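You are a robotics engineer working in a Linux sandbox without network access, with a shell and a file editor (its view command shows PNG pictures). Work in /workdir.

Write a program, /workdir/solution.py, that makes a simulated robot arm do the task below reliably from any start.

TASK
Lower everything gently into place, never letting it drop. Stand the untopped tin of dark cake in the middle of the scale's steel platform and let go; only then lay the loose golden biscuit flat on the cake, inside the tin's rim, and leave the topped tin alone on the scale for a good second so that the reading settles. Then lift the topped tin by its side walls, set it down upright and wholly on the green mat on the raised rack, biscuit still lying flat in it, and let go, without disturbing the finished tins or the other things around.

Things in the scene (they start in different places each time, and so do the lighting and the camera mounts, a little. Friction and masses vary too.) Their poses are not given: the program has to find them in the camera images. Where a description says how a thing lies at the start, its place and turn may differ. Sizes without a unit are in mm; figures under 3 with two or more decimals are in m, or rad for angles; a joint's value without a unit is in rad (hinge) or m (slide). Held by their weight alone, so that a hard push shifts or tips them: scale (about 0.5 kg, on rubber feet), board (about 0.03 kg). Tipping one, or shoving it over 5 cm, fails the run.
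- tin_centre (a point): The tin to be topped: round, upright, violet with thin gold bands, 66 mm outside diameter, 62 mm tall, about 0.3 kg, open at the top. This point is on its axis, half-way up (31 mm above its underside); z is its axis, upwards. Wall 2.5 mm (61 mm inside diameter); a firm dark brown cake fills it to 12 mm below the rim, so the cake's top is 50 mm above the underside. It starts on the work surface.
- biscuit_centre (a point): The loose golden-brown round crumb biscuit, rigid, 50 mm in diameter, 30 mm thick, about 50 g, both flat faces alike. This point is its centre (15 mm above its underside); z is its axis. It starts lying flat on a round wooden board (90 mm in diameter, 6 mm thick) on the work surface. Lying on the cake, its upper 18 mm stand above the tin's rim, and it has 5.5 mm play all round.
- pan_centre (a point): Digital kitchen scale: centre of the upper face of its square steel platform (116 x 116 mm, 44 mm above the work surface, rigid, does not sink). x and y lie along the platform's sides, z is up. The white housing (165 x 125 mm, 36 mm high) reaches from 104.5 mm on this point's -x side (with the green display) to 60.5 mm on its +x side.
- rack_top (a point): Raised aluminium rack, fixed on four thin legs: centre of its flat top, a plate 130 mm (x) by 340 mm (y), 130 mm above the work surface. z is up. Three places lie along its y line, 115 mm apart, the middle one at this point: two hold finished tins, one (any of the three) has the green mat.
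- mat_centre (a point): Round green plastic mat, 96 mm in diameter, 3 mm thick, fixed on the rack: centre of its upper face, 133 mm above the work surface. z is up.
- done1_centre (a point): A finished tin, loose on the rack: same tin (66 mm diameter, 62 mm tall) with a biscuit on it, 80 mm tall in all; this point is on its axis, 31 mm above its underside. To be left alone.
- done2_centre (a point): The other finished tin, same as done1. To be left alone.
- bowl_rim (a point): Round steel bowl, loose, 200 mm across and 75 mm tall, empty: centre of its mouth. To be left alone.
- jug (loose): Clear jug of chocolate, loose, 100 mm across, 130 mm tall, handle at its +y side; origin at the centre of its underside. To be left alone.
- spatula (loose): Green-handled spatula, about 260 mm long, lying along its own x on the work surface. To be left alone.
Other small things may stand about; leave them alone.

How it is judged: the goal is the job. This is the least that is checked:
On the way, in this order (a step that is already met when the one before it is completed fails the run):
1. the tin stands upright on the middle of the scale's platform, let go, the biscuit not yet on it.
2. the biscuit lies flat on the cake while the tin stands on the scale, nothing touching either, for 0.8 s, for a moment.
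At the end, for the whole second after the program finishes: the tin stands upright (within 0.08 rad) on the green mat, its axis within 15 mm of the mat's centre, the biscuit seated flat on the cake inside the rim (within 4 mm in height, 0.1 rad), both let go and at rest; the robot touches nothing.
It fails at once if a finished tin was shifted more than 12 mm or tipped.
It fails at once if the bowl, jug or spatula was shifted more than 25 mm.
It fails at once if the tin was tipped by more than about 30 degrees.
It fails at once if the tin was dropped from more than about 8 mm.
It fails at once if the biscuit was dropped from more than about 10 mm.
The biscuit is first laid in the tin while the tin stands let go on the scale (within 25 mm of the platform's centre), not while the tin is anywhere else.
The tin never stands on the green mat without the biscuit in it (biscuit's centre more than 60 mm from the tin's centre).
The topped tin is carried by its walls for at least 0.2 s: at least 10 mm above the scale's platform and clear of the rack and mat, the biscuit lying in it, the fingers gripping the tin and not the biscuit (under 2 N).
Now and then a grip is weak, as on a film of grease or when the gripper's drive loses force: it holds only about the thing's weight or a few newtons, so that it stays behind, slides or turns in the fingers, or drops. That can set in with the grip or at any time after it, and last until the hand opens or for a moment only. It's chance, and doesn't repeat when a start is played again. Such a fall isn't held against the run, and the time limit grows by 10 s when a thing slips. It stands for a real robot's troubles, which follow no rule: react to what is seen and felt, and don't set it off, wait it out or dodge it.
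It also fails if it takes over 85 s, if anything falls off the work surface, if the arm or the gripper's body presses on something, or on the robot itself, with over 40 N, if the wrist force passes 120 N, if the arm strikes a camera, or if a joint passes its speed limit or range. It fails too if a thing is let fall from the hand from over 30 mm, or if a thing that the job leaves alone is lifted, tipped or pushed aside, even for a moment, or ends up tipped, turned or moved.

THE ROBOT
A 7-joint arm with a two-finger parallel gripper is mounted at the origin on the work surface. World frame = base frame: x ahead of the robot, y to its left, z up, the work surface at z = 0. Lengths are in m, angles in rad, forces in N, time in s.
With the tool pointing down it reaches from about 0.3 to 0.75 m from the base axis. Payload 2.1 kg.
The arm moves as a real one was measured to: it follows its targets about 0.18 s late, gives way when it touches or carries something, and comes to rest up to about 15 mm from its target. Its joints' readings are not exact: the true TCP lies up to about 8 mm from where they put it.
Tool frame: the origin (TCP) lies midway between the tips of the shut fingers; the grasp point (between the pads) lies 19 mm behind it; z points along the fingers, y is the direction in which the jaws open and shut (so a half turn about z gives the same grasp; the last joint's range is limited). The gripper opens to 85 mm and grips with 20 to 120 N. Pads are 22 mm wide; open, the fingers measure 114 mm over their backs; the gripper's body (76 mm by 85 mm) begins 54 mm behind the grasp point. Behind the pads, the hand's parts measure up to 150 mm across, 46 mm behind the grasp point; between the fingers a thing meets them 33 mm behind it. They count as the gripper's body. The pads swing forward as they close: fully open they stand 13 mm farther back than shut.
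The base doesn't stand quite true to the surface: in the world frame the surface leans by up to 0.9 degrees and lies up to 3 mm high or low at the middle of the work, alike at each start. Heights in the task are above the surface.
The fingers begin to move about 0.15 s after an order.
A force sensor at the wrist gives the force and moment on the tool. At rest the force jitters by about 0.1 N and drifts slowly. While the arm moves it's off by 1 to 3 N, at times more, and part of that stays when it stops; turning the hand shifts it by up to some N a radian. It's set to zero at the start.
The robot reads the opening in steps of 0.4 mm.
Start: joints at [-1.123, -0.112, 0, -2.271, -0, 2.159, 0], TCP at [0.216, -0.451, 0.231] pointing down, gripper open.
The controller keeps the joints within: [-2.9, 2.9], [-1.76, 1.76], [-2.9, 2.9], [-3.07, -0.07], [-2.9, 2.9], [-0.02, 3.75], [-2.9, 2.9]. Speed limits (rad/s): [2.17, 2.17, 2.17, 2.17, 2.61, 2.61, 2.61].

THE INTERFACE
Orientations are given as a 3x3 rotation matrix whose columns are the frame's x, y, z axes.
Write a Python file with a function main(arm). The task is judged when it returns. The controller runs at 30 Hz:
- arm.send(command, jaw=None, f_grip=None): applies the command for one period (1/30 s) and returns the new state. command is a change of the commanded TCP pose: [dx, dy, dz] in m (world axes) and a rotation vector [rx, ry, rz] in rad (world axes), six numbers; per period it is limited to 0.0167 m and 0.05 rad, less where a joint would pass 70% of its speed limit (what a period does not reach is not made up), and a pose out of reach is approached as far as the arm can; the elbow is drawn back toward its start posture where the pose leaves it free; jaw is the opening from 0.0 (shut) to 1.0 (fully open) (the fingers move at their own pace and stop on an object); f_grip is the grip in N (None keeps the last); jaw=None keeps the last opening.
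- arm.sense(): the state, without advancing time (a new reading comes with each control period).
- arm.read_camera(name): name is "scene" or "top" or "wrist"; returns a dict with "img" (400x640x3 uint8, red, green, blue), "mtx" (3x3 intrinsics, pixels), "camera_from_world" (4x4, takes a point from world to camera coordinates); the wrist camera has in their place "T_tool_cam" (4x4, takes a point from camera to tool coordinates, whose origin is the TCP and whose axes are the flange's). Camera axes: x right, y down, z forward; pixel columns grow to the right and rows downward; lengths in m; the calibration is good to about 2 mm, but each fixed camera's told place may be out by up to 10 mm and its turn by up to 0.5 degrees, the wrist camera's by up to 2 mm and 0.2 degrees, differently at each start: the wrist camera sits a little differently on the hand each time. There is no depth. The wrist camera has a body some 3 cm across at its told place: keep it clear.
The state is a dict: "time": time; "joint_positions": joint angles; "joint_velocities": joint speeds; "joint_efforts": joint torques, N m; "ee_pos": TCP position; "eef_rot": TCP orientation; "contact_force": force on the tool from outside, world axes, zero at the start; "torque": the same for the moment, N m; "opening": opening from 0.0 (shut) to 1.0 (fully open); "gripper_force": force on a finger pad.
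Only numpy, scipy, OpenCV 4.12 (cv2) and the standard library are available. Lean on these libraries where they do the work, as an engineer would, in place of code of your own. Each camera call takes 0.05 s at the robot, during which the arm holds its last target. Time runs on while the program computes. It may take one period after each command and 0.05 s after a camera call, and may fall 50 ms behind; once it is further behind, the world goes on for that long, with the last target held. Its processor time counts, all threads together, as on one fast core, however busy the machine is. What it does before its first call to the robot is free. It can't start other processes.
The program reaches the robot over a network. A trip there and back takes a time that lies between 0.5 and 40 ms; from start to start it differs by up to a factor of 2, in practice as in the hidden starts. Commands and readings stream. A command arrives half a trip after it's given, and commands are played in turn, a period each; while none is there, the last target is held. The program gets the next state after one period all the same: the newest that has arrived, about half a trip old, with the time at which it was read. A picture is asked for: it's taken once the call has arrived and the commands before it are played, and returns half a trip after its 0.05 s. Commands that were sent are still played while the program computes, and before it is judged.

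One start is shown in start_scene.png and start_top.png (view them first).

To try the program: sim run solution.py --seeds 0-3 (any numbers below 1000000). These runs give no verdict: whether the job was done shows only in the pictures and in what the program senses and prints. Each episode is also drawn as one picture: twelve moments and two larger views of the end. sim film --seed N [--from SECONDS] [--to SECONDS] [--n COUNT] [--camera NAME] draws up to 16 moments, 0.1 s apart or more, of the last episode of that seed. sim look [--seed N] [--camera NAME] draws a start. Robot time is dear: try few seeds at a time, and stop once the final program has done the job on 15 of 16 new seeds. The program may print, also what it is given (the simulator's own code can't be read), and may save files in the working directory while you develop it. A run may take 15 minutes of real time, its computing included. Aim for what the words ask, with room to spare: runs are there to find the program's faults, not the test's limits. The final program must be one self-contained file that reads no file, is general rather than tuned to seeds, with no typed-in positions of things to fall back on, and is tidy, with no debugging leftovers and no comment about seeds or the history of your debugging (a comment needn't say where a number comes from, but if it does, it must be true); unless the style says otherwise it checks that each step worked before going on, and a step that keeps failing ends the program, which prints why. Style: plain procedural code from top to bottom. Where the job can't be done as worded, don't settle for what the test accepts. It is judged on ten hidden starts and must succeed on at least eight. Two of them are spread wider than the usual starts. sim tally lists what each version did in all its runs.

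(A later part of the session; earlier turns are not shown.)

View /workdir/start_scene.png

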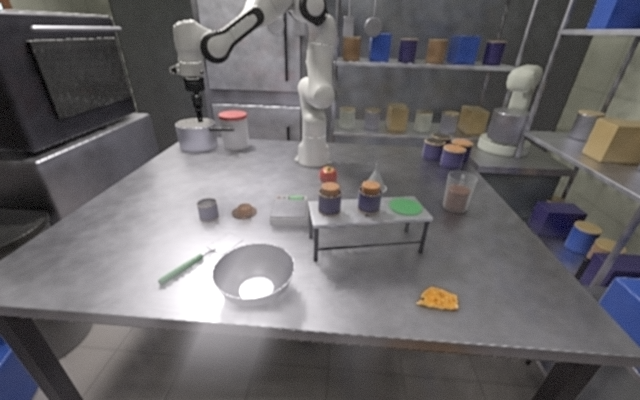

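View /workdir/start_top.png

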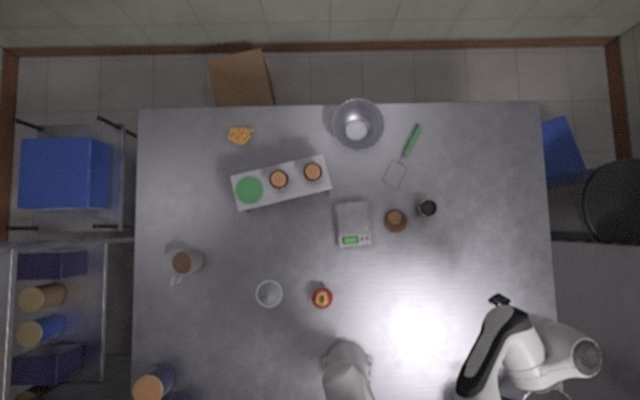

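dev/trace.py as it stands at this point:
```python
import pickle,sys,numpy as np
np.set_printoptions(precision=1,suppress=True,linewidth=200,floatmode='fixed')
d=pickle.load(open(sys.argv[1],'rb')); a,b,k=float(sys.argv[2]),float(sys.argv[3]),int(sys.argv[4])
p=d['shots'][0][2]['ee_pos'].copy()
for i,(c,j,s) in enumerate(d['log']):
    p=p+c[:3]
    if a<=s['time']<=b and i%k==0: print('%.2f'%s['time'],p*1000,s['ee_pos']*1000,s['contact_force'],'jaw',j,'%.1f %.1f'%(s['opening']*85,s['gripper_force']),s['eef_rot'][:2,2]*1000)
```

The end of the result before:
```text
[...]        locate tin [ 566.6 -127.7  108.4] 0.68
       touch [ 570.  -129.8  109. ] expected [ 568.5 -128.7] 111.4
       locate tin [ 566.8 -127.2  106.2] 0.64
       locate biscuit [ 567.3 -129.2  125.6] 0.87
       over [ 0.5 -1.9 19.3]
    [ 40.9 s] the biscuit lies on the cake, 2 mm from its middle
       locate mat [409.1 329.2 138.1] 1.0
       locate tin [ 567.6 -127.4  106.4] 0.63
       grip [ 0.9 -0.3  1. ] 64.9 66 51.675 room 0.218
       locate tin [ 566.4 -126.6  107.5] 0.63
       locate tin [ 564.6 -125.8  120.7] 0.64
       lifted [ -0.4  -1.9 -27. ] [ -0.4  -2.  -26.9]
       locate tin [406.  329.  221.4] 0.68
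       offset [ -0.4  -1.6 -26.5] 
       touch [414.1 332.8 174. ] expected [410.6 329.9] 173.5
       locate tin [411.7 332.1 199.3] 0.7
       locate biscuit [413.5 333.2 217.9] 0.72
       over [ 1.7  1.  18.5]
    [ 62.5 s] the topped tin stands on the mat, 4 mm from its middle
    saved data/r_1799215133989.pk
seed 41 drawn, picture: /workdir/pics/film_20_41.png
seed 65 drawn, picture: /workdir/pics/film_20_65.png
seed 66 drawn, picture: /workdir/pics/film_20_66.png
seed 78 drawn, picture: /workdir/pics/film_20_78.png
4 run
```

```bash
cd /workdir; python3 - <<'E'
import pickle,cv2,numpy as np
ims=[]
for f,ts in [('5132886',[46.3,49.3,52.5,53.5,55.5]),('5122053',[9.8])]:
    d=pickle.load(open(f'data/r_179921{f}.pk','rb')); S=[x for x in d['shots'] if x[0]=='wrist']
    print([round(x[2]['time'],1) for x in S])
    for t in ts:
        n,c,s=min(S,key=lambda x:abs(x[2]['time']-t))
        im=c['img'][...,::-1].copy(); cv2.putText(im,'%.1f'%s['time'],(5,20),0,0.6,(0,0,255),2); ims.append(im)
cv2.imwrite('w.png',np.vstack([np.hstack(ims[i:i+3]) for i in range(0,6,3)]))
E
python3 dev/trace.py data/r_1799215132886.pk 46.3 53 3;  python3 dev/trace.py data/r_1799215133989.pk 23.5 25.5 2
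```

View /workdir/w.png

View /workdir/pics/film_20_66.png

```text
[3.1, 4.8, 6.3, 10.1, 11.2, 13.3, 17.4, 20.0, 21.6, 25.2, 26.4, 30.5, 30.6, 36.5, 36.6, 39.0, 42.3, 45.2, 46.3, 49.2, 53.4, 54.0, 56.6, 64.7, 68.4]
[3.0, 5.1, 7.1, 9.8, 11.1, 13.9, 18.0, 19.9, 21.6, 25.7, 26.8, 29.5, 29.6, 36.1, 36.2, 39.4, 43.1, 46.0, 47.3, 53.1, 57.4, 57.5]
46.44 [642.8 -10.5 110.2] [640.8  -7.4  95.8] [-0.0 -1.6 -2.5] jaw 0.0 64.1 66.6 [1.5 0.2]
46.54 [642.8 -10.5 121.1] [640.7  -7.4  96.5] [-0.3 -1.3 -3.2] jaw 0.0 64.1 66.6 [0.3 0.2]
46.64 [642.8 -10.5 136.4] [640.9  -7.4 100.7] [-0.1 -1.1 -3.4] jaw 0.0 64.1 66.6 [-1.3  0.1]
46.74 [642.8 -10.5 154.0] [641.7  -7.3 110.9] [ 0.4 -0.7 -3.5] jaw 0.0 64.1 66.6 [-2.1  0.5]
46.84 [642.7 -10.5 171.6] [642.6  -7.1 126.6] [-0.3 -1.7 -3.7] jaw 0.0 64.1 66.6 [-1.5  1.2]
46.94 [642.7 -10.5 187.0] [643.2  -6.9 145.8] [ 0.4 -1.8 -2.8] jaw 0.0 64.1 66.6 [0.0 2.2]
47.04 [642.1 -10.0 198.1] [643.2  -6.8 165.3] [ 0.3 -1.4 -1.3] jaw 0.0 64.1 66.6 [1.8 3.1]
47.14 [639.1  -6.5 202.6] [642.7  -6.5 181.8] [ 1.0 -1.5 -1.7] jaw 0.0 64.1 66.6 [3.3 3.7]
47.24 [633.6  -0.0 202.6] [641.2  -5.2 192.5] [-0.2 -2.3 -1.7] jaw 0.0 64.1 66.6 [4.1 3.6]
47.34 [625.9   9.0 202.4] [639.7  -1.4 197.2] [ 0.2 -1.3 -1.6] jaw 0.0 64.1 66.6 [3.1 2.6]
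47.44 [616.2  20.3 202.2] [637.7   5.5 197.5] [-0.2 -1.5 -2.5] jaw 0.0 64.1 66.6 [0.6 1.7]
47.54 [605.0  33.5 202.0] [631.8  15.2 195.4] [-0.3 -1.9 -2.7] jaw 0.0 64.1 66.6 [-7.5  1.9]
47.64 [592.5  48.2 202.0] [622.4  27.4 193.5] [ 0.4 -2.0 -3.0] jaw 0.0 64.1 66.6 [-17.5   2.1]
47.74 [579.2  64.0 202.0] [611.6  41.9 193.1] [ 1.3 -2.0 -3.0] jaw 0.0 64.1 66.6 [-22.8   2.3]
47.84 [565.4  80.4 202.0] [599.5  58.2 193.7] [ 0.4 -1.6 -3.2] jaw 0.0 64.1 66.6 [-24.7   2.5]
47.94 [551.2  97.3 202.0] [586.0  75.4 194.5] [ 1.9  0.4 -3.1] jaw 0.0 64.1 66.6 [-25.6   2.4]
48.04 [537.0 114.1 201.9] [571.6  93.0 195.2] [ 0.4 -0.5 -3.3] jaw 0.0 64.1 66.6 [-26.4   2.1]
48.14 [523.2 130.5 201.9] [556.7 110.4 195.5] [-1.0 -1.5 -3.2] jaw 0.0 64.1 66.6 [-27.0   0.7]
48.24 [510.0 146.1 201.9] [541.7 127.2 195.6] [ 0.3 -1.9 -1.6] jaw 0.0 64.1 66.6 [-27.3  -1.6]
48.34 [497.8 160.6 201.9] [527.2 143.1 195.5] [ 1.0 -1.2 -2.7] jaw 0.0 64.1 66.6 [-27.2  -4.6]
48.44 [486.9 173.6 201.8] [513.4 158.0 195.4] [ 0.8 -0.5 -2.7] jaw 0.0 64.1 66.6 [-26.6  -7.9]
48.54 [477.5 184.6 201.8] [500.8 171.3 195.3] [ 0.5 -2.7 -1.0] jaw 0.0 64.1 66.6 [-25.6 -11.3]
48.64 [470.0 193.5 201.7] [489.6 183.0 195.3] [ 0.1 -0.9 -3.2] jaw 0.0 64.1 66.6 [-24.2 -14.5]
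48.74 [464.6 199.7 201.7] [480.2 192.5 195.2] [-0.3 -1.5 -2.5] jaw 0.0 64.1 66.6 [-22.5 -17.2]
48.84 [461.7 202.9 201.6] [472.8 199.7 195.1] [ 1.3 -2.1 -1.8] jaw 0.0 64.1 66.6 [-20.8 -19.2]
48.94 [461.1 203.3 201.5] [467.8 204.2 195.0] [ 0.3 -0.9 -2.7] jaw 0.0 64.1 66.6 [-18.9 -20.4]
49.04 [460.6 203.4 201.5] [465.2 206.2 194.9] [ 0.6 -1.5 -2.9] jaw 0.0 64.1 66.6 [-16.8 -20.6]
49.14 [460.1 203.5 201.5] [464.3 206.4 194.7] [ 0.7 -1.3 -2.6] jaw 0.0 64.1 66.6 [-14.2 -20.0]
49.29 [459.6 203.6 200.8] [464.3 205.4 194.2] [ 0.8 -1.5 -3.1] jaw 0.0 64.1 66.6 [ -9.3 -18.4]
49.39 [458.9 203.8 198.4] [464.3 204.7 193.9] [ 1.1 -1.4 -2.5] jaw 0.0 64.1 66.6 [ -6.6 -17.4]
49.49 [458.1 204.0 195.3] [464.2 204.3 192.8] [ 0.8 -1.7 -1.4] jaw 0.0 64.1 66.6 [ -3.6 -16.1]
49.59 [457.4 204.3 192.4] [463.6 204.0 190.6] [ 0.7 -1.7 -2.2] jaw 0.0 64.1 66.6 [ -1.0 -14.7]
49.69 [456.9 204.6 190.7] [462.7 203.8 187.8] [ 0.7 -1.3 -2.3] jaw 0.0 64.1 66.6 [  0.8 -13.6]
49.79 [456.7 205.1 190.6] [461.6 203.6 185.3] [ 0.7 -1.3 -2.3] jaw 0.0 64.1 66.6 [  1.6 -12.1]
49.89 [456.7 205.6 190.6] [460.8 203.8 183.8] [ 0.8 -1.5 -2.6] jaw 0.0 64.1 66.6 [  1.6 -10.0]
49.99 [456.7 206.0 190.6] [460.6 204.2 183.3] [ 0.8 -1.7 -2.6] jaw 0.0 64.1 66.6 [ 1.5 -7.8]
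50.09 [456.8 206.4 190.6] [460.6 204.6 183.3] [ 1.1 -1.6 -2.5] jaw 0.0 64.1 66.6 [ 1.5 -5.6]
50.19 [456.9 206.7 190.6] [460.7 205.0 183.4] [ 0.7 -1.4 -2.8] jaw 0.0 64.1 66.6 [ 1.5 -3.8]
50.29 [457.0 206.9 188.6] [460.7 205.2 183.4] [ 0.8 -1.8 -2.7] jaw 0.0 64.1 66.6 [ 1.4 -2.5]
50.39 [457.0 207.0 186.6] [460.7 205.4 183.2] [ 0.7 -1.5 -2.6] jaw 0.0 64.1 66.6 [ 1.8 -1.5]
50.49 [457.1 207.1 184.6] [460.5 205.4 182.5] [ 0.6 -1.5 -2.5] jaw 0.0 64.1 66.6 [ 2.5 -0.7]
50.59 [457.2 207.3 182.6] [460.0 205.3 181.3] [ 0.6 -1.5 -2.4] jaw 0.0 64.1 66.6 [ 3.0 -0.2]
50.69 [457.5 207.4 180.6] [459.4 205.1 180.0] [ 0.9 -1.4 -3.0] jaw 0.0 64.1 66.6 [3.4 0.1]
50.79 [457.8 207.6 178.6] [458.9 204.9 178.8] [ 0.8 -1.9 -2.6] jaw 0.0 64.1 66.6 [3.8 0.4]
50.89 [458.3 207.9 176.6] [458.4 204.7 177.7] [ 0.8 -1.4 -2.6] jaw 0.0 64.1 66.6 [4.3 0.8]
50.99 [458.8 208.1 175.5] [458.2 204.6 176.5] [ 0.9 -1.5 -2.3] jaw 0.0 64.1 66.6 [4.6 1.1]
51.09 [459.4 208.4 174.9] [458.2 204.7 175.2] [ 0.9 -1.8 -2.6] jaw 0.0 64.1 66.6 [4.2 1.3]
51.19 [459.9 208.7 173.8] [458.4 204.8 173.9] [ 0.5 -1.6 -2.4] jaw 0.0 64.1 66.6 [3.4 1.3]
51.29 [460.4 208.9 171.8] [458.5 204.9 172.8] [ 0.6 -1.4 -2.1] jaw 0.0 64.1 66.6 [2.7 1.3]
51.39 [460.9 209.1 169.8] [458.7 205.0 171.4] [ 0.6 -1.3 -2.3] jaw 0.0 64.1 66.6 [2.3 1.5]
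51.49 [461.2 209.3 167.8] [459.2 205.5 171.2] [ 0.1 -1.6  0.3] jaw 0.0 64.1 66.8 [3.8 2.4]
51.59 [461.2 209.3 165.8] [459.5 205.6 171.2] [-0.1 -1.9  1.2] jaw 0.0 64.1 66.9 [4.8 2.9]
51.69 [461.2 209.3 165.2] [459.9 205.8 171.1] [-0.5 -2.1  2.2] jaw 0.0 64.1 67.1 [6.0 3.5]
51.79 [461.2 209.3 165.2] [460.2 206.0 171.1] [-0.4 -1.8  2.2] jaw 1.0 64.1 67.1 [6.9 4.1]
51.89 [461.2 209.3 165.2] [460.3 206.0 171.1] [-0.1 -1.9  2.2] jaw 1.0 64.1 67.1 [7.2 4.2]
51.99 [461.2 209.3 165.2] [460.5 206.1 170.2] [ 0.9 -1.3  0.6] jaw 1.0 74.4 0.0 [7.2 4.4]
52.09 [461.2 209.3 165.2] [461.0 206.3 169.0] [ 0.5 -1.4  0.8] jaw 1.0 84.8 0.0 [7.6 4.9]
52.19 [461.2 209.3 165.2] [461.2 206.3 168.2] [ 0.7 -1.4  0.2] jaw 1.0 84.8 0.0 [7.4 5.0]
52.29 [461.2 209.2 164.9] [461.3 206.3 167.9] [ 0.6 -1.3  0.2] jaw 1.0 84.8 0.0 [7.3 5.0]
52.39 [461.1 209.1 167.7] [461.3 206.3 167.9] [ 0.6 -1.3  0.4] jaw 1.0 84.8 0.0 [7.3 5.0]
52.49 [461.1 209.0 175.4] [461.2 206.4 167.9] [ 0.7 -1.2  0.4] jaw 1.0 84.8 0.0 [7.3 5.0]
52.59 [461.0 209.0 186.9] [461.5 206.5 168.2] [ 0.5 -1.6 -0.1] jaw 1.0 84.8 0.0 [7.9 5.3]
52.69 [461.0 208.9 198.5] [462.5 206.9 171.7] [-0.1 -1.6 -0.5] jaw 1.0 84.8 0.0 [8.9 5.6]
52.79 [460.9 208.9 206.2] [463.5 207.1 180.2] [ 0.7 -2.1 -0.6] jaw 1.0 84.8 0.0 [8.8 5.0]
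52.89 [460.7 208.8 208.2] [464.3 207.2 191.2] [ 1.2 -1.3  0.3] jaw 1.0 84.8 0.0 [10.4  4.9]
52.99 [460.3 208.7 209.5] [464.3 207.2 200.0] [ 0.7 -1.8  0.8] jaw 1.0 84.8 0.0 [12.9  5.3]
23.51 [ 575.3 -415.9   14.5] [ 569.9 -408.8   17.9] [-5.3  1.8  0.2] jaw 0.5936651583710407 70.5 0.0 [6.1 1.0]
23.57 [ 575.3 -415.9   14.5] [ 569.9 -408.7   17.9] [-5.2  1.8 -0.0] jaw 0.5683257918552037 61.3 0.0 [6.1 1.1]
23.64 [ 575.3 -415.9   14.5] [ 570.0 -408.7   17.9] [-4.8  1.3  0.1] jaw 0.5429864253393665 51.8 0.0 [6.1 1.0]
23.71 [ 575.3 -415.9   14.5] [ 570.1 -408.8   18.0] [-6.1  2.4  0.9] jaw 0.5176470588235295 49.0 18.0 [6.4 0.8]
23.77 [ 575.3 -415.9   14.5] [ 570.5 -409.1   18.4] [-4.8  1.6 -0.2] jaw 0.0 48.2 41.2 [7.2 0.3]
23.84 [ 575.3 -415.9   14.5] [ 570.5 -409.0   18.4] [-5.4  1.7  0.8] jaw 0.0 48.2 41.3 [7.2 0.3]
23.91 [ 575.3 -415.9   14.5] [ 570.5 -409.0   18.4] [-5.5  1.7  0.6] jaw 0.0 48.2 41.3 [7.2 0.3]
23.98 [ 575.3 -415.9   14.5] [ 570.5 -409.0   18.4] [-5.4  1.8  0.6] jaw 0.0 48.2 41.3 [7.2 0.3]
24.14 [ 575.2 -415.9   14.5] [ 570.5 -408.9   18.0] [-5.4  1.8  0.4] jaw 0.0 49.4 10.3 [6.8 0.6]
24.21 [ 575.1 -416.0   14.4] [ 570.5 -408.9   18.0] [-5.2  1.8  0.3] jaw 0.0 49.4 10.1 [6.8 0.6]
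24.27 [ 574.9 -416.0   14.3] [ 570.5 -408.9   18.0] [-5.2  1.8  0.3] jaw 0.0 49.4 10.1 [6.7 0.5]
24.34 [ 574.7 -416.1   14.3] [ 570.4 -408.9   18.0] [-5.2  1.8  0.2] jaw 0.0 49.4 10.1 [6.6 0.3]
24.41 [ 574.5 -416.1   14.3] [ 570.5 -409.0   18.0] [-5.2  2.0  0.4] jaw 0.0 49.4 10.1 [6.4 0.1]
24.48 [ 574.4 -416.2   13.6] [ 570.4 -409.0   18.0] [-5.3  2.1  0.5] jaw 0.0 49.4 10.1 [ 6.2 -0.3]
24.54 [ 574.2 -416.2   12.3] [ 570.5 -409.2   18.0] [-5.3  2.1  0.9] jaw 0.0 49.4 10.1 [ 6.0 -0.7]
24.61 [ 574.0 -416.2   10.9] [ 570.5 -409.3   17.9] [-5.5  2.1  1.3] jaw 0.0 49.4 10.1 [ 5.8 -1.1]
24.68 [ 574.0 -416.2    9.6] [ 570.5 -409.4   17.5] [-5.4  1.8  1.1] jaw 0.0 49.4 10.1 [ 5.4 -1.3]
24.74 [ 574.0 -416.2    8.3] [ 570.4 -409.4   16.8] [-5.3  1.6  1.3] jaw 0.0 49.4 10.1 [ 4.7 -1.1]
24.81 [ 574.0 -416.2    6.9] [ 570.4 -409.4   15.9] [-5.2  1.5  0.9] jaw 0.0 49.4 10.1 [ 3.8 -0.9]
24.88 [ 573.9 -416.1    5.6] [ 570.3 -409.4   14.7] [-5.6  1.3  1.2] jaw 0.0 49.4 10.1 [ 2.9 -0.6]
24.94 [ 573.9 -416.1    4.3] [ 570.2 -409.4   13.5] [-5.5  1.2  1.5] jaw 0.0 49.4 10.1 [ 1.8 -0.1]
25.01 [ 573.9 -416.1    3.6] [ 570.1 -409.4   12.2] [-5.6  1.6  1.7] jaw 1.0 49.4 10.1 [0.7 0.5]
25.07 [ 573.9 -416.1    3.6] [ 569.9 -409.3   10.9] [-5.4  1.6  1.1] jaw 1.0 49.4 10.1 [-0.4  1.1]
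25.14 [ 573.9 -416.1    3.6] [ 569.8 -409.2    9.8] [-5.4  2.2  0.3] jaw 1.0 50.6 0.0 [-1.4  1.6]
25.21 [ 573.9 -416.1    3.6] [ 569.4 -408.9    8.5] [-5.8  1.7 -0.0] jaw 1.0 60.1 0.0 [-2.7  2.6]
25.27 [ 573.9 -416.1    3.6] [ 569.0 -408.7    7.5] [-5.3  1.9 -0.2] jaw 1.0 69.3 0.0 [-4.0  3.4]
25.34 [ 573.9 -416.1    3.6] [ 568.8 -408.5    6.7] [-5.5  1.6 -0.1] jaw 1.0 78.4 0.0 [-4.8  4.0]
25.41 [ 573.9 -416.1    3.6] [ 568.7 -408.5    6.5] [-5.7  1.6  0.3] jaw 1.0 84.8 0.0 [-5.0  4.1]
25.48 [ 573.9 -416.1    3.6] [ 568.8 -408.5    6.5] [-5.4  1.8  0.3] jaw 1.0 84.8 0.0 [-5.0  4.0]
```

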